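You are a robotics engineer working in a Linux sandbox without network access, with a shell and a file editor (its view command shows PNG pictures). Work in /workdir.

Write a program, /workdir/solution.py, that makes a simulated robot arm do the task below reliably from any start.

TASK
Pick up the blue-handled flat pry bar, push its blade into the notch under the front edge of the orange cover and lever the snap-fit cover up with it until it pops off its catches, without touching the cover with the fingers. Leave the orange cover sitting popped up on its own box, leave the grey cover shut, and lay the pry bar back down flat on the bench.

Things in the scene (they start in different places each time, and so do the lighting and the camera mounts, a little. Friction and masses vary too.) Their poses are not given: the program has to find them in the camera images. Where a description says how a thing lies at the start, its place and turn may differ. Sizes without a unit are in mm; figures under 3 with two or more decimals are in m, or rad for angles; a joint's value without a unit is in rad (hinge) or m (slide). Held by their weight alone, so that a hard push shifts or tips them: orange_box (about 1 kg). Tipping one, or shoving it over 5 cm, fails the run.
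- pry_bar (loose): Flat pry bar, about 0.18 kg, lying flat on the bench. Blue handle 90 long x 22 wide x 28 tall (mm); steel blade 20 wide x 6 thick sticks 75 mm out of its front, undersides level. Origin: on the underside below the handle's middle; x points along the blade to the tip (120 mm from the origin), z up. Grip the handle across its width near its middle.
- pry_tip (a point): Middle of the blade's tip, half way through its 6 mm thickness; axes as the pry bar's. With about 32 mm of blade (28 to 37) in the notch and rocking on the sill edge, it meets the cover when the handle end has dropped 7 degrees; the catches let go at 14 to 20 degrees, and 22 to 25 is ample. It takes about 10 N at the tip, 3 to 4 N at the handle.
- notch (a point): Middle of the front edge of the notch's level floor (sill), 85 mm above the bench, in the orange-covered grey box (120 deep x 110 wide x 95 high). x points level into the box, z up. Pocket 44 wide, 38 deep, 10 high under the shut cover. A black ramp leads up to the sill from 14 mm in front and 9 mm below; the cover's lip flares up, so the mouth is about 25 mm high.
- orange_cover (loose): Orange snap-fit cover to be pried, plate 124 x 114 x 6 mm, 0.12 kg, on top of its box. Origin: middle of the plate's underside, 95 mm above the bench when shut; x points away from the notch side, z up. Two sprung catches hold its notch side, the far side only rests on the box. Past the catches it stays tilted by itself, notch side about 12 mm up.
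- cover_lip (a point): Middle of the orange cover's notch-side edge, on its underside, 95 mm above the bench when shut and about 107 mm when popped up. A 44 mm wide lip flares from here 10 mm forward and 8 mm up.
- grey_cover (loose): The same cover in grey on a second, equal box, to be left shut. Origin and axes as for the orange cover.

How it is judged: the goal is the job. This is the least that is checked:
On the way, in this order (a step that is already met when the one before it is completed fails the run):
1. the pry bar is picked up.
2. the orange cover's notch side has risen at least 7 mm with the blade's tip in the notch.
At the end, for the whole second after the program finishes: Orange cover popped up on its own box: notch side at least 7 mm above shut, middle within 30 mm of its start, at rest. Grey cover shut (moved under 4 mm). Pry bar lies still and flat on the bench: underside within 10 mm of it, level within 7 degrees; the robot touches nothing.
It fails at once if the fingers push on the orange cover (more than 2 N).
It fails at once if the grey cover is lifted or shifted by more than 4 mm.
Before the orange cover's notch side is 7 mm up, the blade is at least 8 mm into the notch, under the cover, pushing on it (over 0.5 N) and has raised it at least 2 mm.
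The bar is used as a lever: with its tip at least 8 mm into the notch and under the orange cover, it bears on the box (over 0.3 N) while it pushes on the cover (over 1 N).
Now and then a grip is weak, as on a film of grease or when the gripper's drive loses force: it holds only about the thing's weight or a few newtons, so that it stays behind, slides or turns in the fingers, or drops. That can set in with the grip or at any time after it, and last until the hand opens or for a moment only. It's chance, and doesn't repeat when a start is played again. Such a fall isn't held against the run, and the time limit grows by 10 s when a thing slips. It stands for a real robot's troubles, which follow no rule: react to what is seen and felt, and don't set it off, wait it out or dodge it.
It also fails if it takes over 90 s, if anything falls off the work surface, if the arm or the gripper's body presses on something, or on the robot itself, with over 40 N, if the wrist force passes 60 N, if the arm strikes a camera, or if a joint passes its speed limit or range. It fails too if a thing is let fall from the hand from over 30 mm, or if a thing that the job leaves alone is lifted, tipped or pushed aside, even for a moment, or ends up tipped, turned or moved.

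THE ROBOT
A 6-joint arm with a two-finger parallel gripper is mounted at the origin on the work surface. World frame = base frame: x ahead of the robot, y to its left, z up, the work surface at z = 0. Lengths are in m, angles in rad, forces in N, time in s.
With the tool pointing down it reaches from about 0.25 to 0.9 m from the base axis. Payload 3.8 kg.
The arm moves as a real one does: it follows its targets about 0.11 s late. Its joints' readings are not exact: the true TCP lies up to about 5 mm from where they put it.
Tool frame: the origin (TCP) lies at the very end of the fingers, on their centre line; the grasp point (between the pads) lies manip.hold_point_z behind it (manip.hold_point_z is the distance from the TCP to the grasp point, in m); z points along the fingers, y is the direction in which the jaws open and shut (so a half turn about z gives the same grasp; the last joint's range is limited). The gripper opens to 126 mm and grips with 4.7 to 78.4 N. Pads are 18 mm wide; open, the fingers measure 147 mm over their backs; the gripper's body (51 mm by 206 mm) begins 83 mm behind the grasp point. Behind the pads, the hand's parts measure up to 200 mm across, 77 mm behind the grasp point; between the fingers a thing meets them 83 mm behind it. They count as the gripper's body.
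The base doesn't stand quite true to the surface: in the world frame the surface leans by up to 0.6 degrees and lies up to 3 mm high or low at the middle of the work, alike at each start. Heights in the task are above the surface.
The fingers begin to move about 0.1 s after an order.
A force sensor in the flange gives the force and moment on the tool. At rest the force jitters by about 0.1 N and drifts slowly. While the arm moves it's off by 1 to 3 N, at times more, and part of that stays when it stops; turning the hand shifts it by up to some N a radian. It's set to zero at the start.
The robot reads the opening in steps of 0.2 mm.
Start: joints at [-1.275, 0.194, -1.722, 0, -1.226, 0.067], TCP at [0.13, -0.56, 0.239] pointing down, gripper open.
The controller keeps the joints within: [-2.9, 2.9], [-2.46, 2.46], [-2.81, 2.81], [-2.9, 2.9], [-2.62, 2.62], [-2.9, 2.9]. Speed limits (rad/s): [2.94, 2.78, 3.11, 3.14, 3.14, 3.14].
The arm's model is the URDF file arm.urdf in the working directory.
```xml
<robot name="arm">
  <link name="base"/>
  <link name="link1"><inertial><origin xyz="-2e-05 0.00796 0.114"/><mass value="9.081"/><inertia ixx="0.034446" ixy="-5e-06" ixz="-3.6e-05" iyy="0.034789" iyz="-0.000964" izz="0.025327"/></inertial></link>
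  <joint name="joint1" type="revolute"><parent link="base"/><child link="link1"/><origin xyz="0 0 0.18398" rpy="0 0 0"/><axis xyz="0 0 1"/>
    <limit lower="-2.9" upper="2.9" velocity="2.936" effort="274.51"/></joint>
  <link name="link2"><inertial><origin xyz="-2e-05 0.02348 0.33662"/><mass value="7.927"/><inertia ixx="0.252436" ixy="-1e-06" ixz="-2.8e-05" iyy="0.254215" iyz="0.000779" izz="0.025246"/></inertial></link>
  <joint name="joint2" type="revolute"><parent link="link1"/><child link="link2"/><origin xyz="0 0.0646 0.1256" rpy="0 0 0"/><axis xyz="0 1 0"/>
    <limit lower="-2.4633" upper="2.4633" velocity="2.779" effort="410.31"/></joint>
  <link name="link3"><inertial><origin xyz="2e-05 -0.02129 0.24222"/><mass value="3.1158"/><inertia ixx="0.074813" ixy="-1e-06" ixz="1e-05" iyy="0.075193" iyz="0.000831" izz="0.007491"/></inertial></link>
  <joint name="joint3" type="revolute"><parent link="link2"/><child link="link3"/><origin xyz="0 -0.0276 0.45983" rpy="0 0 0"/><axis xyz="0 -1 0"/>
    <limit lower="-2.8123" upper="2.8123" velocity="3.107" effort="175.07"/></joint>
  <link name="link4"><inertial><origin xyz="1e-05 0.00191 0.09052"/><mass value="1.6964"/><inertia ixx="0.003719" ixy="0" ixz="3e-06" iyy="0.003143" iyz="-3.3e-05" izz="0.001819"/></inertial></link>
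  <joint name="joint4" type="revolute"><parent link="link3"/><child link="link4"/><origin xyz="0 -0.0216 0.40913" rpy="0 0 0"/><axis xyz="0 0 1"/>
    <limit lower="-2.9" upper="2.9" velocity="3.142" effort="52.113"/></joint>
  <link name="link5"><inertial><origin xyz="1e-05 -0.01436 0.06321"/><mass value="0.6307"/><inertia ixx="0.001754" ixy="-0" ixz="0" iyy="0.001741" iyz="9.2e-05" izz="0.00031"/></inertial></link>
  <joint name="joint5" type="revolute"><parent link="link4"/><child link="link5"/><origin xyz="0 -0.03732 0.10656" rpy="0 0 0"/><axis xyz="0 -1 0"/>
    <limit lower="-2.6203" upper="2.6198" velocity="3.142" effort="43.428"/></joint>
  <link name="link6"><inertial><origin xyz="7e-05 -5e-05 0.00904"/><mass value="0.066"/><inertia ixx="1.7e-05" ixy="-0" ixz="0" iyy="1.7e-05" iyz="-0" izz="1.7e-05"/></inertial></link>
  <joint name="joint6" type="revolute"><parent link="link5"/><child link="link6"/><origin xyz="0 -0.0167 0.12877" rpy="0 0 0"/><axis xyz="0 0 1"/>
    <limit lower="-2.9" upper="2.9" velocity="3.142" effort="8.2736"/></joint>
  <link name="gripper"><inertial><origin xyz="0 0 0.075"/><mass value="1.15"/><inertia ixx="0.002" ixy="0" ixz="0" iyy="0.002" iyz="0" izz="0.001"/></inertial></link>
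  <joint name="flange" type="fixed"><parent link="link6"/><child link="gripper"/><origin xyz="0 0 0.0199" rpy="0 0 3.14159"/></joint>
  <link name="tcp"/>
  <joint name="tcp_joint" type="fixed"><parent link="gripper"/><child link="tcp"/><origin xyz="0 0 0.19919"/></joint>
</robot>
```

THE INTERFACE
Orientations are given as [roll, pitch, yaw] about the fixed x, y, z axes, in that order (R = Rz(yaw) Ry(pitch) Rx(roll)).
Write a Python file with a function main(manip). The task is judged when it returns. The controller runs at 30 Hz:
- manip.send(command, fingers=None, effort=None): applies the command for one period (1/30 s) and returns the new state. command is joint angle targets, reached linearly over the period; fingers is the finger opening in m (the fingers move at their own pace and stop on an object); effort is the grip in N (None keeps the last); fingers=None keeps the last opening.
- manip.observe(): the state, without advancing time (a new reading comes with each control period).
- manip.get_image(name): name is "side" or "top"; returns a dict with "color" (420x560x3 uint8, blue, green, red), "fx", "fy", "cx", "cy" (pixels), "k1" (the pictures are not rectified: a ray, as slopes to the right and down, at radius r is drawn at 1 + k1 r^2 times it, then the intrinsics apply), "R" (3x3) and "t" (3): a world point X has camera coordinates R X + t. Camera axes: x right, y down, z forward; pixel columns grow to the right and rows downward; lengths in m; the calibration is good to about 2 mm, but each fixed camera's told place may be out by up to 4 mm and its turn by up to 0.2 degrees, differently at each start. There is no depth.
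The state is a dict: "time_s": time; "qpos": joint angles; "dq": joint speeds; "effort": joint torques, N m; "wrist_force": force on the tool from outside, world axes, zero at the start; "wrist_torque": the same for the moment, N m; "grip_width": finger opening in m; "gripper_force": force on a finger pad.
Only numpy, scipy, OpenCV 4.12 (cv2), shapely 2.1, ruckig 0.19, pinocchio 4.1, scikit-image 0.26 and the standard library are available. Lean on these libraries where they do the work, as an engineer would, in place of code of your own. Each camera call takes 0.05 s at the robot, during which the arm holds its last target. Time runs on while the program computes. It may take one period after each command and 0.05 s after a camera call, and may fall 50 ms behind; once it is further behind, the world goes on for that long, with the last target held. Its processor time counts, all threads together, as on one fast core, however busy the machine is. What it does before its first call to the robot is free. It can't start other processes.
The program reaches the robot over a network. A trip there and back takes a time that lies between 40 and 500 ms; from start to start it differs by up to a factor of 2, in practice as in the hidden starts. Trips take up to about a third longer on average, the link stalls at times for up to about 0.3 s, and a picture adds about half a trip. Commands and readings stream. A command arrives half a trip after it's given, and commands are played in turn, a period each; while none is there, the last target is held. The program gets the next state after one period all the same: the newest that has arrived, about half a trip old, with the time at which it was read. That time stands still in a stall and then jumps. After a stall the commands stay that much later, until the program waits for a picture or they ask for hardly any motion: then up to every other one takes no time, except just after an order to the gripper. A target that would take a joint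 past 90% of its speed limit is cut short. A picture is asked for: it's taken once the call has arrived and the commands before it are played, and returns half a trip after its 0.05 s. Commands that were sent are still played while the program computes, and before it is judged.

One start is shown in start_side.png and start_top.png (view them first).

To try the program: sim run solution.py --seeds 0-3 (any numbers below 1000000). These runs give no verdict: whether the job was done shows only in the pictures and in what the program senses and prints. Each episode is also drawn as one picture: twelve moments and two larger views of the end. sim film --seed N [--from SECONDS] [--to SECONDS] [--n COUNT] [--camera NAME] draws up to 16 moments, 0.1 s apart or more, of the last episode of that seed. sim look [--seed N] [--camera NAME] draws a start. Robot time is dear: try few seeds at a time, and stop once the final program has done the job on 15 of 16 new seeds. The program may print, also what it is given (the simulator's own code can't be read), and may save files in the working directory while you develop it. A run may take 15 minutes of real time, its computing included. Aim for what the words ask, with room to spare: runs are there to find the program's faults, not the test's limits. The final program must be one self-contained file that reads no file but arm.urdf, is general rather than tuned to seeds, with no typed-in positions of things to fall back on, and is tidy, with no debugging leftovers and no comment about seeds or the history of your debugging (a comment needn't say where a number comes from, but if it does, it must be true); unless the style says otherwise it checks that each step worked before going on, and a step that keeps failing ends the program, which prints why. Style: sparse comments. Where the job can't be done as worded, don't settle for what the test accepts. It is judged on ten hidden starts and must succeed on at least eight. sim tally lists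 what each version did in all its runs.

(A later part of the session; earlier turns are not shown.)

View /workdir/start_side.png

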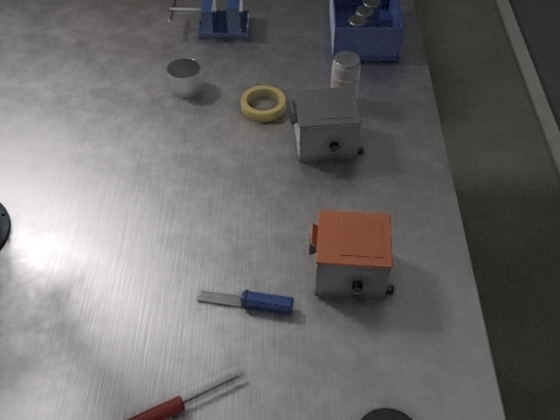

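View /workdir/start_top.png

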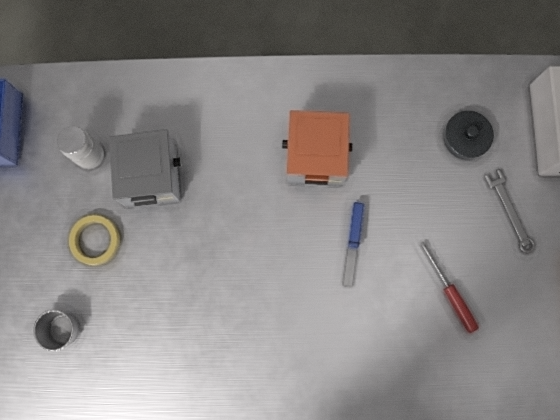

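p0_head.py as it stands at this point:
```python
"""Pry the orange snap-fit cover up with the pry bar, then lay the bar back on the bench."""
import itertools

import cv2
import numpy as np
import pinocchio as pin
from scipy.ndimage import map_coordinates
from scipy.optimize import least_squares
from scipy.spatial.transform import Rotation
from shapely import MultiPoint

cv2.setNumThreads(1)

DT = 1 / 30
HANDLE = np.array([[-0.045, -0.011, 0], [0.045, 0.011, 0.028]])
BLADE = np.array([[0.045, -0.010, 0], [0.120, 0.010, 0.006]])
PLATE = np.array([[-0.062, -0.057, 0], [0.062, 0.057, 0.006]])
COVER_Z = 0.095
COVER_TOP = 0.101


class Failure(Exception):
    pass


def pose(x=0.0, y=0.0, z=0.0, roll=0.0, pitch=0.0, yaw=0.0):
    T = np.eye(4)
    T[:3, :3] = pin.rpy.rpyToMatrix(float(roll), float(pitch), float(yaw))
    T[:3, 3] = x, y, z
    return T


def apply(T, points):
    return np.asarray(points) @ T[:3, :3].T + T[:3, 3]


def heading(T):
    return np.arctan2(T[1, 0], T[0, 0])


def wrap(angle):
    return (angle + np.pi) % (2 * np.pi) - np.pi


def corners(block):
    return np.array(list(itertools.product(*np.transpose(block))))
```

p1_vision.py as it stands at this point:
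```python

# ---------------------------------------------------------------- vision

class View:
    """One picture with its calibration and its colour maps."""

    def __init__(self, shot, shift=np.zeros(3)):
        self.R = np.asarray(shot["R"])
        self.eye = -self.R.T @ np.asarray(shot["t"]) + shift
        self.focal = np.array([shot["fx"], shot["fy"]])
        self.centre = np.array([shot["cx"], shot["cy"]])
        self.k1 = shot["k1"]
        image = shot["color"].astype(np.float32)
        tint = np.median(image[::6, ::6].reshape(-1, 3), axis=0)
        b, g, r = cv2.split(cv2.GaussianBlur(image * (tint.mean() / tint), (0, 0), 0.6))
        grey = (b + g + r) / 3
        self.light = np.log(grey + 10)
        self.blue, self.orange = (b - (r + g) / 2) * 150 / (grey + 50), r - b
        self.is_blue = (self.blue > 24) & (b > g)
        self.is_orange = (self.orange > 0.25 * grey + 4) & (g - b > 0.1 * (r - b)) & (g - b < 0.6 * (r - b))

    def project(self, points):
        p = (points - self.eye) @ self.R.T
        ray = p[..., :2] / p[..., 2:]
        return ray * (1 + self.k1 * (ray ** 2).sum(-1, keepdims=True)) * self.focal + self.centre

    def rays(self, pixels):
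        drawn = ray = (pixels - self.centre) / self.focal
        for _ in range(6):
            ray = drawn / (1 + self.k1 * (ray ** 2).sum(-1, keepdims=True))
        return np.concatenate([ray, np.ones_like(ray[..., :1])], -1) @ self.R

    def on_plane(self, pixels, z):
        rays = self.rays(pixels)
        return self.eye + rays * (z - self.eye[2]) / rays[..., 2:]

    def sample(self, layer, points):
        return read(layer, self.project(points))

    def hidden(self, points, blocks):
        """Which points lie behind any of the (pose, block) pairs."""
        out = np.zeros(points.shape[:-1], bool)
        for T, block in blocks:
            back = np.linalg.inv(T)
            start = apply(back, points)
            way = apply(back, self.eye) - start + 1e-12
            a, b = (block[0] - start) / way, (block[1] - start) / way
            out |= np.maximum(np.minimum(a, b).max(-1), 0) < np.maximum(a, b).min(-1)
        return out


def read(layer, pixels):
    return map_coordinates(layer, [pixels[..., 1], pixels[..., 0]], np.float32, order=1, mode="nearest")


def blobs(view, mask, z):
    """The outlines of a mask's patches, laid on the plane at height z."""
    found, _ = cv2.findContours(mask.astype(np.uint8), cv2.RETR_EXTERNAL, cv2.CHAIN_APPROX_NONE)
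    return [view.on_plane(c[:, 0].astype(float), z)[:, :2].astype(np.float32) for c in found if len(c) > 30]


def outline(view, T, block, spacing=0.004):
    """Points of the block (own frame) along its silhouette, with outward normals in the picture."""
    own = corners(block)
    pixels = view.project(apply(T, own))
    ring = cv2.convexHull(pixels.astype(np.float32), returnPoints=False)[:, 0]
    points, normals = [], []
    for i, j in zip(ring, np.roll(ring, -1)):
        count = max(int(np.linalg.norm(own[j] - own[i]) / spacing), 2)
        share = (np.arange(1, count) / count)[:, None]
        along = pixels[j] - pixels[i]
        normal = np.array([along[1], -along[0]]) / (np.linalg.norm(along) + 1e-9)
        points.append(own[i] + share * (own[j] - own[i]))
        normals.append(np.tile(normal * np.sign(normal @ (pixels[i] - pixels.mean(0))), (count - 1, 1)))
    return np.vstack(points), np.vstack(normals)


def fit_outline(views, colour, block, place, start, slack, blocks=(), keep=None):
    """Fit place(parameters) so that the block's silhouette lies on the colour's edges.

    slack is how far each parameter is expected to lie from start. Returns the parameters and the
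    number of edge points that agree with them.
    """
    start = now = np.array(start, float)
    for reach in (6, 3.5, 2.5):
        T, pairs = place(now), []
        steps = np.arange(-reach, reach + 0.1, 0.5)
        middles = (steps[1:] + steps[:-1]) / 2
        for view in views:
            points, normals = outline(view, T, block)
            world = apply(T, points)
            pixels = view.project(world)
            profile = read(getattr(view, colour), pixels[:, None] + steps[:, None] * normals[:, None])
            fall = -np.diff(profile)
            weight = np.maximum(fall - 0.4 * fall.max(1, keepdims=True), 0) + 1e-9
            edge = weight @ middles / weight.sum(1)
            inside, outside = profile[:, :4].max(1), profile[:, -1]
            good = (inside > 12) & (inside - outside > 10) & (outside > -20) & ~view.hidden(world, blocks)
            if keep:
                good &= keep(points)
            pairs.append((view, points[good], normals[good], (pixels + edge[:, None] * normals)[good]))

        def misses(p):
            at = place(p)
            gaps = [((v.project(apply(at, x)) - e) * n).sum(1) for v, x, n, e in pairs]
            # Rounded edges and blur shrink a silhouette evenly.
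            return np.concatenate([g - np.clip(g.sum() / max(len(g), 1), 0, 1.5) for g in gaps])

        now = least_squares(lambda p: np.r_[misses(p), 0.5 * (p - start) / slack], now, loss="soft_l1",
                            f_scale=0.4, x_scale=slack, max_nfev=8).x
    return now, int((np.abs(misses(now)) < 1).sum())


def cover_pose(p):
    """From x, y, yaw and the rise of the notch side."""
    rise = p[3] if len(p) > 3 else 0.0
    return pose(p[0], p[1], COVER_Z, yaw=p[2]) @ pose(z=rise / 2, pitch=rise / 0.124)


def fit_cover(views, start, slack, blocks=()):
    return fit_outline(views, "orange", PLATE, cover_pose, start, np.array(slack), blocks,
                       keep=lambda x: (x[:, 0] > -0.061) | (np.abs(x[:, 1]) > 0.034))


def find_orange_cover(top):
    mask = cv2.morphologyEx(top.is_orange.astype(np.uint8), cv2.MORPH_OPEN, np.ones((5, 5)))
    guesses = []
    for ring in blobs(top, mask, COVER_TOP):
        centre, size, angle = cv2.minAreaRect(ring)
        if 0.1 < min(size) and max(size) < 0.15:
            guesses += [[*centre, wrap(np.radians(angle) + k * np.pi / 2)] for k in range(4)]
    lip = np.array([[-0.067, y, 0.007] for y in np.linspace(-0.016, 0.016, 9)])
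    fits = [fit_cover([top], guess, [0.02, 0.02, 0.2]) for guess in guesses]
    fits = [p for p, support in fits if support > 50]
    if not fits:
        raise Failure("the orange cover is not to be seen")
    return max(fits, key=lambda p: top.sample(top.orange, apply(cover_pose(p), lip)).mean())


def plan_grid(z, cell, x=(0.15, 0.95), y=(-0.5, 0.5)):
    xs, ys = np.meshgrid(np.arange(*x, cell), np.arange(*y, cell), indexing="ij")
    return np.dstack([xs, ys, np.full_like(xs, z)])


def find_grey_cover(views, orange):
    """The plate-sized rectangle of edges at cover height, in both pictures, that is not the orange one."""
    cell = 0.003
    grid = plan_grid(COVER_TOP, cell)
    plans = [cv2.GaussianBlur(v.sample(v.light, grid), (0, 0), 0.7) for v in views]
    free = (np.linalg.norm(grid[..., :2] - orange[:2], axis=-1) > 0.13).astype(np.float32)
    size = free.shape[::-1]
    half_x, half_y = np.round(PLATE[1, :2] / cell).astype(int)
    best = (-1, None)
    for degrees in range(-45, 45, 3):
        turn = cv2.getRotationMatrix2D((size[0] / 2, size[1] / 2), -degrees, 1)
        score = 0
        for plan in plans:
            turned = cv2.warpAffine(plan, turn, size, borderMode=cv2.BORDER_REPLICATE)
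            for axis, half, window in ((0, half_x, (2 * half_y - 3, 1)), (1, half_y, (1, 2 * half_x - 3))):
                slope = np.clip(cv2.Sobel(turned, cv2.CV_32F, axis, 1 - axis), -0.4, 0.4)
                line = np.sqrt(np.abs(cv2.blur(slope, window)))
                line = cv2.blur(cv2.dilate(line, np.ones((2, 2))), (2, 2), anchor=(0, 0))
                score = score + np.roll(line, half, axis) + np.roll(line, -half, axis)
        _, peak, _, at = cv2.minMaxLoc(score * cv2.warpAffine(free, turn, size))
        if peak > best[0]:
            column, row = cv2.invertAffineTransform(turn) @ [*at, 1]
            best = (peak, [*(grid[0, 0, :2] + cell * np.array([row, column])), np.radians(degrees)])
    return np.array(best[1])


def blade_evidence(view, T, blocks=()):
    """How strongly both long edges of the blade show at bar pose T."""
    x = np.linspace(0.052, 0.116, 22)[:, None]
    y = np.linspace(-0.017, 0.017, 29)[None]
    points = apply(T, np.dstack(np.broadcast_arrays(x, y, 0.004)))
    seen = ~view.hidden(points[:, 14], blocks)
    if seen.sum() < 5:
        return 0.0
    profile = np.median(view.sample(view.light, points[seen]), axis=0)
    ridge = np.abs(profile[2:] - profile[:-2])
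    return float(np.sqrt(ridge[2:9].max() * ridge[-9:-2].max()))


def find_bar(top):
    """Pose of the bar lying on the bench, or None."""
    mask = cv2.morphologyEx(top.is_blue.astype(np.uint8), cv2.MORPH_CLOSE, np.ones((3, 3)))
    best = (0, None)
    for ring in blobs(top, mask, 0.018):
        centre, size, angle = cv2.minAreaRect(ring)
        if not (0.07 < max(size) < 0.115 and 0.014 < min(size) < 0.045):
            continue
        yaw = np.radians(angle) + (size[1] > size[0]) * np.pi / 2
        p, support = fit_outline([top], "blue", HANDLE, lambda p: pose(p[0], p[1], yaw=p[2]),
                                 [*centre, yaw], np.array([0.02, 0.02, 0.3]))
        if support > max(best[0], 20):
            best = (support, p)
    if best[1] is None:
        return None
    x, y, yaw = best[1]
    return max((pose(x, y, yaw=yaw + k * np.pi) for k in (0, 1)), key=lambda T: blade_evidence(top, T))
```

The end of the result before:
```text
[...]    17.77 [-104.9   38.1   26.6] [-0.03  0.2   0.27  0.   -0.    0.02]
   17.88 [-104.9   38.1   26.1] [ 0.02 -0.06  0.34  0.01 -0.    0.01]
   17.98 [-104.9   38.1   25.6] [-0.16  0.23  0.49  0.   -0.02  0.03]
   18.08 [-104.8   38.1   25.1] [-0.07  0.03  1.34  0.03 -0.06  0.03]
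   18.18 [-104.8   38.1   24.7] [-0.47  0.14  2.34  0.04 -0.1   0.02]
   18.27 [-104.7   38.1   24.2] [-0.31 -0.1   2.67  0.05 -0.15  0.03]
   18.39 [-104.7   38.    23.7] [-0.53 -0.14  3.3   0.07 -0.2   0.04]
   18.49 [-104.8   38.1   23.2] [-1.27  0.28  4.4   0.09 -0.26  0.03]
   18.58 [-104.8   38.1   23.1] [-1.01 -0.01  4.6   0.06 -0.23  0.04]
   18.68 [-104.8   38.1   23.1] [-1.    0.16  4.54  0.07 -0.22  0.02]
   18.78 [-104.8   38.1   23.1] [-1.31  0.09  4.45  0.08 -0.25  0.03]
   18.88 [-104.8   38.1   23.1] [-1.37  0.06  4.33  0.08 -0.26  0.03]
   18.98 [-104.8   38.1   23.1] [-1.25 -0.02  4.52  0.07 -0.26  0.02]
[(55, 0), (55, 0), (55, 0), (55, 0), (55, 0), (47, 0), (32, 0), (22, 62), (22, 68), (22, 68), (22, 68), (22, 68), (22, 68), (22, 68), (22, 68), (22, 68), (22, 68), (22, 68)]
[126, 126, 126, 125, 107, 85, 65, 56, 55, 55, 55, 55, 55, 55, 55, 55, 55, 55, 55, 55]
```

```bash
cd /workdir; cat > p0_head.py <<'E'
"""Pry the orange snap-fit cover up with the pry bar, then lay the bar back on the bench."""
import itertools

import cv2
import numpy as np
import pinocchio as pin
from scipy.ndimage import distance_transform_edt, map_coordinates
from scipy.optimize import least_squares

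cv2.setNumThreads(1)

# Blocks are [lowest corner, highest corner] in their thing's own frame.
HANDLE = np.array([[-0.045, -0.011, 0], [0.045, 0.011, 0.028]])
BLADE = np.array([[0.045, -0.010, 0], [0.120, 0.010, 0.006]])
PLATE = np.array([[-0.062, -0.057, 0], [0.062, 0.057, 0.006]])
BOX_PARTS = np.array([[[-0.063, -0.058, -0.095], [0.063, 0.058, 0.008]],     # box and cover
                      [[-0.075, -0.023, -0.020], [-0.060, 0.023, 0.012]],    # ramp and lip
                      [[-0.020, -0.073, -0.095], [0.078, 0.073, -0.030]]])   # knobs
TIP_X = 0.120
COVER_Z = 0.095
COVER_TOP = 0.101
SILL_Z = 0.085
POCKET_DEPTH = 0.038

DT = 1 / 30
GRIP_X, GRIP_Z = 0.008, 0.010
OPENING = 0.055
FIRM, SOFT = 75, 15
CARRY_Z = 0.135
WRIST_RANGE = 2.8
BLADE_DEPTH = 0.033
BLADE_GAP = 0.002
PRY_ANGLE = np.radians(24)
POPPED = 0.008
MAX_SETBACKS = 5


class Failure(Exception):
    """The job cannot go on."""


class Setback(Exception):
    """A step did not work and can be tried again."""


def pose(x=0.0, y=0.0, z=0.0, roll=0.0, pitch=0.0, yaw=0.0):
    T = np.eye(4)
    T[:3, :3] = pin.rpy.rpyToMatrix(float(roll), float(pitch), float(yaw))
    T[:3, 3] = x, y, z
    return T


inv = np.linalg.inv


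def apply(T, points):
    return np.asarray(points) @ T[:3, :3].T + T[:3, 3]


def heading(T):
    return np.arctan2(T[1, 0], T[0, 0])


def wrap(angle):
    return (angle + np.pi) % (2 * np.pi) - np.pi


def lattice(block, counts):
    return np.array(list(itertools.product(*(np.linspace(a, b, n) for a, b, n in zip(*block, counts)))))


def corners(block):
    return lattice(block, (2, 2, 2))


def hand_blocks(opening):
    """Body, finger carriages and fingers in the tool frame."""
    gap = opening / 2
    return np.array([[[-0.026, -0.103, -0.180], [0.026, 0.103, -0.094]],
                     [[-0.020, -gap - 0.037, -0.094], [0.020, gap + 0.037, -0.088]],
                     [[-0.014, -gap - 0.022, -0.088], [0.014, -gap, -0.040]],
                     [[-0.014, gap, -0.088], [0.014, gap + 0.022, -0.040]],
                     [[-0.010, -gap - 0.011, -0.040], [0.010, -gap, 0]],
                     [[-0.010, gap, -0.040], [0.010, gap + 0.011, 0]]])

E
python3 - <<'E'
s=open('/workdir/p1_vision.py').read()
a=s.index('def fit_outline');b=s.index('def cover_pose')
s=s[:a]+'''def colour_edges(view, colour, pixels, normals, steps):
    """Where the colour ends along each normal, and whether it does."""
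    profile = read(getattr(view, colour), pixels[:, None] + steps[:, None] * normals[:, None])
    inside, outside = profile[:, :4].max(1), profile[:, -1]
    return -np.diff(profile), (inside > 12) & (inside - outside > 10) & (outside > -20)


def steel_edges(view, pixels, normals, steps):
    """Steel is lighter or darker than the bench, so either slope counts."""
    slope = np.diff(read(view.light, pixels[:, None] + steps[:, None] * normals[:, None]))
    alike = (normals @ normals.T > 0.999) & (np.linalg.norm(pixels[:, None] - pixels, axis=-1) < 5)
    slope = np.abs(alike @ slope) / alike.sum(1, keepdims=True)
    return slope, slope.max(1) > 0.012


def fit_outline(views, parts, place, start, slack, blocks=()):
    """Fit place(parameters) so that the parts' silhouettes lie on the pictures' edges.

    A part is (block, colour, which of its points to use). slack is how far each parameter is expected
    to lie from start. Returns the parameters and, per view, how many of the first part's points agree.
    """
    start = now = np.array(start, float)
    slack = np.array(slack)
    for reach in (6, 3.5, 2.5):
        T, pairs = place(now), []
        steps = np.arange(-reach, reach + 0.1, 0.5)
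        middles = (steps[1:] + steps[:-1]) / 2
        for (block, colour, usable), view in itertools.product(parts, views):
            points, normals = outline(view, T, block)
            world = apply(T, points)
            pixels = view.project(world)
            if colour == "steel":
                slope, good = steel_edges(view, pixels, normals, steps)
            else:
                slope, good = colour_edges(view, colour, pixels, normals, steps)
            weight = np.maximum(slope - 0.4 * slope.max(1, keepdims=True), 0) + 1e-9
            edges = pixels + (weight @ middles / weight.sum(1))[:, None] * normals
            good &= usable(points) & ~view.hidden(world, blocks)
            pairs.append((view, points[good], normals[good], edges[good]))

        def misses(p):
            at = place(p)
            gaps = [((v.project(apply(at, x)) - e) * n).sum(1) for v, x, n, e in pairs]
            # Rounded edges and blur shrink a silhouette evenly.
            return [g - np.clip(g.sum() / max(len(g), 1), 0, 1.5) for g in gaps]

        now = least_squares(lambda p: np.concatenate(misses(p) + [0.5 * (p - start) / slack]), now,
                            loss="soft_l1", f_scale=0.4, x_scale=slack, max_nfev=8).x
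    return now, np.array([(np.abs(g) < 1).sum() for g in misses(now)[:len(views)]])


PLATE_PART = (PLATE, "orange", lambda x: (x[:, 0] > -0.061) | (np.abs(x[:, 1]) > 0.034))
HANDLE_PART = (HANDLE, "blue", lambda x: x[:, 0] < 1)
BLADE_PART = (BLADE, "steel", lambda x: x[:, 0] > 0.052)


'''+s[b:]
a=s.index('def fit_cover');b=s.index('def find_orange')
s=s[:a]+'''def fit_cover(views, start, blocks=()):
    slack = [0.02, 0.02, 0.2, 0.02][:len(start)]
    return fit_outline(views, [PLATE_PART], cover_pose, start, slack, blocks)


'''+s[b:]
s=s.replace("fit_cover([top], guess, [0.02, 0.02, 0.2])","fit_cover([top], guess)").replace("if support > 50]","if support[0] > 50]").replace("np.linalg.inv(T)","inv(T)")
s=s.replace('''fit_outline([top], "blue", HANDLE, lambda p: pose(p[0], p[1], yaw=p[2]),
                                 [*centre, yaw], np.array([0.02, 0.02, 0.3]))''','''fit_outline([top], [HANDLE_PART], lambda p: pose(p[0], p[1], yaw=p[2]),
                                    [*centre, yaw], [0.02, 0.02, 0.3])''').replace("p, support = fit_outline([top]","p, (support,) = fit_outline([top]")
s+='''
def slipped(p):
    """The bar's shift (x, y, z) and pitch about the grip."""
    return pose(GRIP_X + p[0], p[1], 0.019 + p[2], pitch=p[3]) @ pose(-GRIP_X, 0, -0.019)


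def find_held_bar(views, bar, blocks):
    """How the bar has slipped from the pose it should have in the hand, or None if it isn't seen."""
    shifts = lattice([[-0.030, -0.008, -0.015], [0.030, 0.008, 0.035]], (13, 5, 11))
    pitches = np.radians(np.arange(-40, 111, 5))
    body = lattice(HANDLE + [[0.004, 0.004, 0.004], [-0.004, -0.004, -0.004]], (10, 1, 3)) + [0, 0.007, 0]
    maps = []
    for view in views:
        likeness = np.clip(view.blue / 16 - 1.3, -1, 1)
        for T, block in blocks:
            ring = cv2.convexHull(view.project(apply(T, corners(block))).round().astype(np.int32))
            shade = cv2.fillConvexPoly(np.zeros(likeness.shape, np.uint8), ring, 1)
            likeness = np.where(shade, np.maximum(likeness, 0), likeness)
        maps.append(cv2.GaussianBlur(likeness, (0, 0), 1.5))
    scores = np.zeros((len(pitches), len(shifts)))
    for view, likeness in zip(views, maps):
        moves = view.project(apply(bar, shifts)) - view.project(bar[:3, 3])
        for i, pitch in enumerate(pitches):
            pixels = view.project(apply(bar @ slipped([0, 0, 0, pitch]), body))
            scores[i] += read(likeness, pixels + moves[:, None]).mean(1)
    scores -= 2 * np.linalg.norm(shifts, axis=1) + 0.05 * np.abs(pitches)[:, None]
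    i, j = np.unravel_index(scores.argmax(), scores.shape)
    p, support = fit_outline(views, [HANDLE_PART, BLADE_PART], lambda p: bar @ slipped(p),
                             [*shifts[j], pitches[i]], [0.01, 0.01, 0.01, 0.2], blocks)
    return p if scores[i, j] > 0.3 and support.sum() > 12 else None


def room_on_bench(top, bar, covers):
    """A function that gives each point's distance from the nearest thing other than the bar."""
    cell = 0.003
    grid = plan_grid(0, cell)
    plan = cv2.GaussianBlur(top.sample(top.light, grid), (0, 0), 1.3)
    slope = np.hypot(cv2.Sobel(plan, cv2.CV_32F, 1, 0), cv2.Sobel(plan, cv2.CV_32F, 0, 1))
    taken = (slope > 0.25) & (block_distance(apply(inv(bar), grid), [HANDLE[0], BLADE[1]]) > 0.04)
    for cover in covers:
        taken |= block_distance(apply(inv(cover), grid), BOX_PARTS[0]) < 0.015
    taken[[0, -1]] = taken[:, [0, -1]] = True
    room = distance_transform_edt(~taken) * cell
    return lambda points: read(room, (points[..., 1::-1] - grid[0, 0, 1::-1]) / cell)

'''
open('/workdir/p1_vision.py','w').write(s)
s=open('/workdir/p0_head.py').read()
s=s.replace('def hand_blocks','''def block_distance(points, block):
    return np.linalg.norm(points - np.clip(points, *block), axis=-1)


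def hand_blocks''')
open('/workdir/p0_head.py','w').write(s)
s=open('/workdir/p2_arm.py').read()
s=s[:s.index('    def send(')]+'''    def target(self):
        return self.fk(self.q)

    def measured(self):
        return self.fk(self.state["qpos"])

    def force(self, count=3):
        return np.mean([s["wrist_force"] for s in self.history[-count:]], axis=0)

    def send(self, q, **grip):
        if np.any(np.abs(q) > self.model.upperPositionLimit - 0.02):
            raise Failure("a move would take a joint out of its range")
        self.q = q
        self.state = self.manip.send(q, **grip)
        self.history.append(self.state)

    def go(self, T):
        self.send(self.ik(T, self.q))

    def wait_for(self, done, seconds):
        for _ in range(round(seconds / DT)):
            if done():
                return True
            self.send(self.q)
        return False

    def settle(self):
        """Wait until the delayed readings show the arm at rest near its target."""
        def at_rest():
            old, new = self.history[-5], self.state
            return (new["time_s"] > self.history[-2]["time_s"] and np.abs(new["qpos"] - self.q).max() < 0.008
                    and np.abs(new["qpos"] - old["qpos"]).max() < 0.0015)
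        self.wait_for(lambda: False, 0.2)
        self.wait_for(at_rest, 1.3)

    def line(self, T, speed=0.3, turn=1.2):
        start = self.target()
        length = np.linalg.norm(T[:3, 3] - start[:3, 3])
        angle = np.linalg.norm(pin.log3(start[:3, :3].T @ T[:3, :3]))
        for s in ease(max(1.9 * length / speed, 1.9 * angle / turn, 2.4 * np.sqrt(length / 1.5), 0.3)):
            self.go(blend(start, T, s))

    def swing(self, q):
        start = self.q
        turns = np.abs(q - start) / [1.5, 1.2, 1.2, 2.0, 2.0, 2.3]
        for s in ease(max(1.9 * turns.max(), 0.9)):
            self.send(start + s * (q - start))

    def feel(self, way, length, speed, limit):
        """Creep along way until a force opposes it. Returns the tool's pose and that force, or None."""
        self.settle()
        rest, T = self.force(5), self.target()
        count = int(np.ceil(length / speed / DT))
        for i in range(count + 12):
            if i < count:
                T[:3, 3] += way * length / count
            self.go(T)
            against = (rest - self.force()) @ way
            if against > limit:
                return self.fk(self.history[-2]["qpos"]), against
        return None

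'''
open('/workdir/p2_arm.py','w').write(s)
E
cat > p3_job.py <<'E'

# ---------------------------------------------------------------- job

DOWN = np.array([0.0, 0.0, -1.0])


def grip_pose(flip, x=GRIP_X, z=GRIP_Z):
    """The tool in the bar's frame."""
    return pose(x, 0, z, roll=np.pi, yaw=flip * np.pi)


class Job:
    def __init__(self, manip):
        self.manip = manip
        self.arm = Arm(manip)
        self.home = self.arm.q
        self.grip = None
        self.popped = False
        self.survey()

    def say(self, text):
        print(f"{self.arm.state['time_s']:5.1f} s  {text}")

    def survey(self):
        shots = [self.manip.get_image(name) for name in ("top", "side")]
        top, side = (View(shot) for shot in shots)
        from_top = find_orange_cover(top)
        from_side, (support,) = fit_cover([side], from_top)
        # Shift both cameras to agree on the cover; what is seen near it is then true relative to it.
        gap = np.r_[(from_side - from_top)[:2], 0] * (support > 40)
        self.shifts = [gap * 0.45, -gap * 0.55]
        views = [View(shot, shift) for shot, shift in zip(shots, self.shifts)]
        self.cover = np.r_[fit_cover(views, from_top + self.shifts[0])[0], 0]
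        self.grey = find_grey_cover(views, self.cover)
        self.bar = find_bar(views[0])
        if self.bar is None:
            raise Failure("the pry bar is not to be seen")
        self.room = room_on_bench(views[0], self.bar, self.covers())

    def covers(self):
        return cover_pose(self.cover), cover_pose(self.grey)

    def notch(self):
        return pose(*self.cover[:2], SILL_Z, yaw=self.cover[2]) @ pose(-0.060)

    def look(self):
        self.arm.settle()
        return [View(self.manip.get_image(name), shift) for name, shift in zip(("top", "side"), self.shifts)]

    def see_cover(self, views, blocks=()):
        cover, support = fit_cover(views, self.cover, blocks)
        cover, support = fit_cover(views, cover, blocks)
        if support.min() < 25:
            raise Failure("the orange cover is no longer to be seen on its box")
        self.cover = cover
        self.popped = cover[3] > POPPED

    def showing_pose(self):
        """In front of the notch, tilted back so that the hand hides the bar from neither camera."""
        return self.notch() @ pose(-0.155, 0, CARRY_Z - SILL_Z, pitch=np.radians(-18))

    def wrist_allows(self, bar, grip):
        return abs(self.arm.joints_for(bar @ grip)[5]) < WRIST_RANGE

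    def can_pry_with(self, flip):
        level = self.notch() @ pose(BLADE_DEPTH - TIP_X)
        poses = self.showing_pose(), level, level @ pose(-0.07), level @ pose(pitch=-PRY_ANGLE)
        wrists = np.array([self.arm.joints_for(bar @ grip_pose(flip))[5] for bar in poses])
        return np.abs(wrists).max() < WRIST_RANGE and np.ptp(wrists) < np.pi

    def plan_grasp(self):
        """The plainest grasp that keeps the hand clear of both boxes and of the bench."""
        flips = [flip for flip in (0, 1) if self.wrist_allows(self.bar, grip_pose(flip))]
        flip = max(flips, key=self.can_pry_with)
        hand = np.vstack([lattice(block, (3, 21, 2)) for block in hand_blocks(OPENING)])

        def grasp(x, z, roll):
            lift = abs(np.sin(roll)) * OPENING / 3
            return self.bar @ pose(z=z + lift, roll=roll) @ grip_pose(flip, x, 0)

        def merit(option):
            x, z, roll = option
            points = apply(grasp(*option), hand)
            room = min(block_distance(apply(inv(cover), points), part).min()
                       for cover in self.covers() for part in BOX_PARTS)
            return min(room, 0.011) - 0.05 * abs(x - GRIP_X) - 0.3 * (z - GRIP_Z) - 0.012 * abs(roll)

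        x, z, roll = max(itertools.product((GRIP_X, -0.008, 0.018), (GRIP_Z, 0.014),
                                           np.radians([0, 5, -5, 10, -10, 15, -15])), key=merit)
        return grasp(x, z, roll), flip, grip_pose(flip, x, z)

    def holding(self):
        return self.arm.state["grip_width"] > 0.016

    def pick_up(self):
        arm = self.arm
        tool, self.flip, grip = self.plan_grasp()
        above = pose(z=CARRY_Z - self.bar[2, 3]) @ tool
        arm.send(arm.q, fingers=OPENING)
        arm.swing(arm.joints_for(above))
        arm.line(pose(z=0.012) @ tool)
        if arm.feel(DOWN, 0.012, 0.015, 5):
            arm.line(pose(z=0.008) @ arm.measured())
        arm.send(arm.q, fingers=0, effort=SOFT + 10)
        arm.wait_for(lambda: arm.state["gripper_force"] > 3 and arm.state["grip_width"] < 0.04, 1.5)
        self.grip = grip
        arm.line(pose(z=0.012) @ arm.target())
        arm.send(arm.q, effort=FIRM)
        arm.line(above)
        if not self.holding():
            raise Setback("the bar did not come up with the hand")

    def inspect(self):
        """See how the bar sits in the hand and how the cover stands. Returns the bar's slip."""
        arm = self.arm
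        plain = grip_pose(self.flip)
        arm.swing(arm.joints_for(self.showing_pose() @ plain))
        views = self.look()
        tool = arm.measured()
        blocks = [(tool, block) for block in hand_blocks(0.022)]
        self.see_cover(views, blocks)
        slip = find_held_bar(views, tool @ inv(plain), blocks) if self.holding() else None
        if slip is None:
            raise Setback("the bar is not seen in the hand")
        self.grip = inv(slipped(slip)) @ plain
        self.say(f"bar in hand off by {np.round(slip[:3] * 1000, 1)} mm, {np.degrees(slip[3]):.1f} deg; "
                 f"cover {self.cover[3] * 1000:.1f} mm up")
        return slip

    def touch_cover(self):
        """Feel the cover's top beside its lip with the blade. Returns the notch with its true height."""
        arm, notch = self.arm, self.notch()
        top = COVER_TOP - SILL_Z + (self.cover[3] if self.cover[3] > 0.003 else 0)
        spot = notch @ pose(0.012 - TIP_X, 0.040, top, pitch=0.02)
        arm.line(pose(z=0.026) @ spot @ self.grip)
        arm.line(pose(z=0.010) @ spot @ self.grip, speed=0.06)
        touch = arm.feel(DOWN, 0.016, 0.005, 1.0)
        arm.line(pose(z=0.026) @ spot @ self.grip)
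        if touch is None:
            raise Setback("the blade did not feel the cover")
        tool, force = touch
        # The bar gives about 3 N per mm at its tip.
        tip = apply(tool @ inv(self.grip), [TIP_X, 0, 0])[2] + force / 3000
        self.say(f"cover felt {(tip - SILL_Z - top) * 1000:.1f} mm from where it was seen")
        return pose(z=tip - SILL_Z - top) @ notch

    def insert(self, notch):
        """Push the blade into the notch. Returns the sill's pose and the blade's depth."""
        arm, run_up = self.arm, 0.032
        start = notch @ pose(-run_up - TIP_X, 0, BLADE_GAP)
        arm.line(start @ pose(-0.008, 0.030, 0.032) @ self.grip)
        arm.line(start @ self.grip, speed=0.15)
        touch = arm.feel(notch[:3, 0], run_up + BLADE_DEPTH, 0.017, 1.6)
        if touch is None:
            return notch, BLADE_DEPTH
        felt, reached = (apply(inv(notch) @ tool @ inv(self.grip), [TIP_X, 0, 0])[0]
                         for tool in (touch[0], arm.target()))
        self.say(f"blade met resistance {felt * 1000:.0f} mm in")
        if felt < 0.027:
            arm.line(start @ self.grip, speed=0.12)
            raise Setback("the blade did not go into the notch")
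        return notch @ pose(reached - POCKET_DEPTH), POCKET_DEPTH

    def lever(self, sill, depth):
        """Rock the bar on the sill's edge, then level it and draw it out."""
        arm = self.arm

        def rocked(angle, height, inside):
            return sill @ pose(z=height, pitch=-angle) @ pose(inside - TIP_X) @ self.grip

        rest, peak = arm.force(), 0
        for angle in PRY_ANGLE * (1 - np.cos(np.linspace(0, np.pi, 90))) / 2:
            seated = min(angle / np.radians(6), 1)
            height = BLADE_GAP - seated * (BLADE_GAP + 0.0008)
            arm.go(rocked(angle, height, depth + seated * (min(depth, 0.035) - depth)))
            peak = max(peak, np.linalg.norm(arm.force() - rest))
            if peak > 25:
                break
        arm.settle()
        self.say(f"levered to {np.degrees(angle):.0f} deg with up to {peak:.1f} N")
        for s in ease(1.2):
            arm.go(rocked(angle * (1 - s), height + s * 0.005, min(depth, 0.035)))
        arm.line(rocked(0, 0.005, -0.030), speed=0.12)

    def choose_spot(self):
        """A free place for the bar, near the hand, from which it could be taken up again to pry."""
        here = self.arm.target()[:2, 3]
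        places = plan_grid(0, 0.02, (0.34, 0.62), (-0.3, 0.3)).reshape(-1, 3)
        flips = [flip for flip in (0, 1) if self.can_pry_with(flip)]
        options = []
        for yaw in np.radians(np.arange(-180, 180, 15)):
            way = np.array([np.cos(yaw), np.sin(yaw), 0])
            room = np.minimum(self.room(places) - 0.13, self.room(places + TIP_X * way) - 0.06)
            merit = 20 * np.minimum(room, 0) - np.linalg.norm(places[:, :2] - here, axis=1)
            bar = pose(*places[merit.argmax()], yaw=yaw)
            wrists = [self.arm.joints_for(bar @ grip_pose(flip))[5] for flip in (0, 1)]
            if abs(wrists[self.flip]) < 2.6 and (self.popped or min(abs(wrists[f]) for f in flips) < 2.4):
                options.append((merit.max() - 0.1 * abs(wrists[self.flip] - self.arm.q[5]), bar))
        return max(options, key=lambda option: option[0])[1]

    def lay_down(self):
        """Tip first and with a soft grip, since the arm is stiff and its readings are late."""
        arm, spot = self.arm, self.choose_spot()
        droop = np.arctan2(-self.grip[0, 2], -self.grip[2, 2]) * -1
        pitch = max(np.radians(5), droop - np.radians(15))

        def on_tip(angle, height):
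            return spot @ pose(TIP_X, 0, height, pitch=angle) @ pose(-TIP_X) @ self.grip

        low = on_tip(pitch, 0.012)
        arm.swing(arm.joints_for(pose(z=max(CARRY_Z + GRIP_Z - low[2, 3], 0)) @ low))
        arm.line(low)
        arm.send(arm.q, effort=SOFT + 5)
        arm.feel(DOWN, 0.022, 0.010, 1.2)
        height = apply(arm.measured() @ inv(self.grip), [TIP_X, 0, 0])[2]
        arm.send(arm.q, effort=SOFT - 5)
        rest, T = arm.force(), arm.target()
        for s in ease(1.0 + 1.5 * pitch):
            place = on_tip(pitch + s * (0.02 - pitch), height)[:3, 3]
            T[:3, 3] = *place[:2], min(max(place[2], height + 0.006), T[2, 3])
            arm.go(T)
            if arm.force()[2] - rest[2] > 6:
                break
        arm.settle()
        self.release()

    def release(self):
        """Open the hand, take it out of the cameras' way and find the bar again."""
        arm = self.arm
        arm.send(arm.q, fingers=OPENING)
        if not arm.wait_for(lambda: arm.state["grip_width"] > OPENING - 0.006, 2):
            raise Failure("the hand does not open")
        self.grip = None
        arm.line(pose(z=max(CARRY_Z + GRIP_Z - arm.target()[2, 3], 0)) @ arm.target())
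        arm.swing(np.r_[self.home[:5], arm.q[5]])
        views = self.look()
        self.see_cover(views)
        self.bar = find_bar(views[0])
        if self.bar is None:
            raise Failure("the pry bar is no longer to be seen")

    def attempt(self):
        self.pick_up()
        if self.popped or not self.can_pry_with(self.flip):
            self.say("laying the bar down to take it the other way round")
            return self.lay_down()
        slip = self.inspect()
        if abs(slip[3]) > np.radians(8) or np.abs(slip[:3]).max() > 0.02:
            raise Setback("the bar has slipped in the hand")
        self.lever(*self.insert(self.touch_cover()))
        self.inspect()
        if not self.popped:
            raise Setback("the cover has not popped up")
        self.lay_down()

    def run(self):
        for _ in range(MAX_SETBACKS):
            try:
                self.attempt()
            except Setback as setback:
                self.say(setback)
                if self.holding():
                    self.lay_down()
                else:
                    self.release()
            if self.popped:
                self.say(f"done: cover {self.cover[3] * 1000:.1f} mm up, bar on the bench")
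                return
        raise Failure("the cover is still shut")


def main(manip):
    try:
        Job(manip).run()
    except Failure as failure:
        print("Stopped:", failure)
E
cat > devtail.py <<'E'

import pickle, time, sys
_main = main
class Tap:
    def __init__(s, m): s.m = m; s.h = [m.observe()]; s.c = [s.h[0]['qpos']]; s.shots = []; s.marks = []
    def observe(s): return s.m.observe()
    def send(s, q, **k):
        r = s.m.send(q, **k); s.h.append(r); s.c.append(q); return r
    def get_image(s, n):
        r = s.m.get_image(n); s.shots.append((n, len(s.h), r)); return r
def main(manip):
    t = Tap(manip); jobs = []
    def hook(name):
        f = getattr(Job, name)
        def g(self, *a, **k):
            if not jobs: jobs.append(self)
            t.marks.append((name, len(t.h))); return f(self, *a, **k)
        setattr(Job, name, g)
    for n in 'pick_up inspect touch_cover insert lever lay_down release'.split(): hook(n)
    name = f'data/r_{time.time_ns()}.pkl'
    print(name)
    try: _main(t)
    finally:
        j = jobs[0]
        pickle.dump(dict(h=t.h, cmds=t.c, shots=t.shots, marks=t.marks, N=j.notch(), shifts=j.shifts, flip=j.flip, cover=j.cover), open(name, 'wb'))
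E
cat > build.sh <<'E'
cat p0_head.py p1_vision.py p2_arm.py p3_job.py > solution.py; cat solution.py devtail.py > dev.py
E
sh build.sh
cat > t7.py <<'E'
from solution import *
import pickle,glob,time
np.set_printoptions(precision=4,suppress=True,linewidth=200)
class M:
    def __init__(s,d): s.d=d
    def observe(s): return dict(qpos=np.array([-1.275, 0.194, -1.722, 0, -1.226, 0.067]),time_s=0)
    def get_image(s,n): return s.d[n]
if __name__=='__main__':
  out=[]
  for f in sorted(glob.glob('data/g_*')):
    d=pickle.load(open(f,'rb'));t0=time.time();j=Job(M(d));t1=time.time();T,j.flip,G=j.plan_grasp();t2=time.time()
    j.arm.q=j.arm.joints_for(j.showing_pose()@G);j.popped=True;S=j.choose_spot();t3=time.time()
    print(j.flip,j.can_pry_with(j.flip),(inv(j.bar)@T)[:3,3],(inv(j.bar)@T)[1,2].round(2),j.arm.q,S[:2,3],round(heading(S),2),np.diff([t0,t1,t2,t3]).round(2))
    v=View(d['top']);im=d['top']['color'].copy();g=plan_grid(0,.002);P=v.project(g[j.room(g)<.002]).round().astype(int);P=P[(P>=0).all(1)&(P<[560,420]).all(1)];im[P[:,1],P[:,0]]=(0,0,255)
    for p in v.project(apply(S,np.r_[corners(HANDLE),corners(BLADE)])): cv2.circle(im,tuple(p.astype(int).tolist()),2,(0,255,0),-1)
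    out.append(im[40:])
  cv2.imwrite('m.png',cv2.resize(np.vstack([np.hstack(out[i:i+4]) for i in (0,4,8)]),None,fx=.7,fy=.7,interpolation=cv2.INTER_AREA))
  G=inv(slipped([0,0,0,.3]))@grip_pose(1);print('droop',np.arctan2(-G[0,2],-G[2,2])*-1)
  for f in sorted(glob.glob('data/e_*')):
    d=pickle.load(open(f,'rb'));j=Job(M(d['shots']['start']));flip=int(d['G'][0,0]<0)
    for k in('hover','pre','after'):
        s=d['shots'][k];V=[View(s[n],sh) for n,sh in zip(('top','side'),j.shifts)];tool=j.arm.fk(s['q']);bl=[(tool,b) for b in hand_blocks(.022)]
        t0=time.time();j.see_cover(V,bl);t1=time.time();p=find_held_bar(V,tool@inv(d['G']),bl);print(k,j.cover,p,t1-t0,time.time()-t1)
E
python3 t7.py
```

View /workdir/m.png

```text
0 True [-0.008 -0.     0.01 ] -0.0 [-0.687  -0.1742 -2.3057  0.3423 -0.8561 -1.1677] [ 0.34 -0.22] 1.05 [0.2  0.01 0.01]
0 True [0.008 0.    0.01 ] -0.0 [ 0.6797  0.0901 -2.1108 -0.3294 -0.7425  1.0079] [0.44 0.18] -0.52 [0.19 0.01 0.01]
0 True [0.008 0.    0.01 ] -0.0 [-0.5157  0.1237 -2.0122  0.2645 -0.766  -0.7957] [ 0.48 -0.2 ] 0.52 [0.17 0.01 0.01]
0 True [0.008 0.    0.01 ] -0.0 [ 0.431   0.0016 -2.1974 -0.2659 -0.6939  0.7587] [0.46 0.12] -0.52 [0.18 0.01 0.01]
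0 True [ 0.008 -0.     0.01 ] -0.0 [-0.1698 -0.2743 -2.3988  0.0704 -0.7074 -0.1948] [ 0.36 -0.1 ] 0.0 [0.17 0.01 0.01]
0 True [0.008 0.    0.01 ] -0.0 [ 0.4046 -0.0324 -2.2288 -0.2444 -0.6849  0.6878] [0.46 0.1 ] -0.52 [0.18 0.01 0.01]
0 True [0.008 0.    0.01 ] -0.0 [ 0.4199 -0.3747 -2.4918 -0.1794 -0.7418  0.516 ] [0.34 0.08] -0.52 [0.16 0.01 0.01]
0 True [0.008 0.    0.01 ] -0.0 [-0.0983  0.0477 -2.1201  0.0262 -0.6602 -0.0701] [ 0.5  -0.02] 0.26 [0.18 0.01 0.01]
0 True [ 0.008 -0.     0.01 ] -0.0 [ 0.5672 -0.0254 -2.2154 -0.179  -0.6646  0.4885] [0.42 0.2 ] 0.0 [0.18 0.01 0.01]
0 True [0.008  0.     0.0116] 0.09 [-0.2981  0.0442 -2.1031  0.2238 -0.7289 -0.6463] [ 0.46 -0.14] 0.52 [0.18 0.01 0.01]
0 True [ 0.008 -0.     0.01 ] -0.0 [ 0.5026  0.0999 -2.0958 -0.2858 -0.7111  0.8331] [0.5 0.2] -0.52 [0.16 0.01 0.01]
0 True [0.008 0.    0.01 ] -0.0 [ 0.4856 -0.1384 -2.3266 -0.2611 -0.7034  0.7492] [0.4  0.12] -0.26 [0.16 0.01 0.01]
droop 0.29999999999999993
hover [ 0.7029  0.2328 -0.1071 -0.0002] [ 0.0021 -0.0023  0.0001 -0.0458] 0.018367767333984375 0.06110692024230957
pre [ 0.7029  0.2328 -0.1072 -0.0003] [ 0.0029 -0.0047  0.001  -0.0307] 0.0184326171875 0.06488609313964844
after [ 0.7098  0.2323 -0.0983  0.0116] [ 0.001  -0.0019 -0.001  -0.0215] 0.021874189376831055 0.06607794761657715
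hover [ 0.7174  0.0991 -0.1432 -0.    ] [-0.0229 -0.0097  0.0318  1.2346] 0.01937127113342285 0.06192922592163086
pre [ 0.7174  0.0991 -0.1436  0.0001] [-0.0212 -0.0122  0.0346  1.1654] 0.018233776092529297 0.062273263931274414
after [ 0.7272  0.0978 -0.1376  0.0112] [-0.0214 -0.0099  0.0327  1.1884] 0.019771099090576172 0.05869722366333008
hover [ 0.5669 -0.1572  0.2751 -0.0009] None 0.0186612606048584 0.06124544143676758
pre [ 0.5668 -0.1573  0.2748 -0.0009] None 0.018655776977539062 0.06177544593811035
after [ 0.5701 -0.1567  0.2537 -0.0008] None 0.0191957950592041 0.060636043548583984
```

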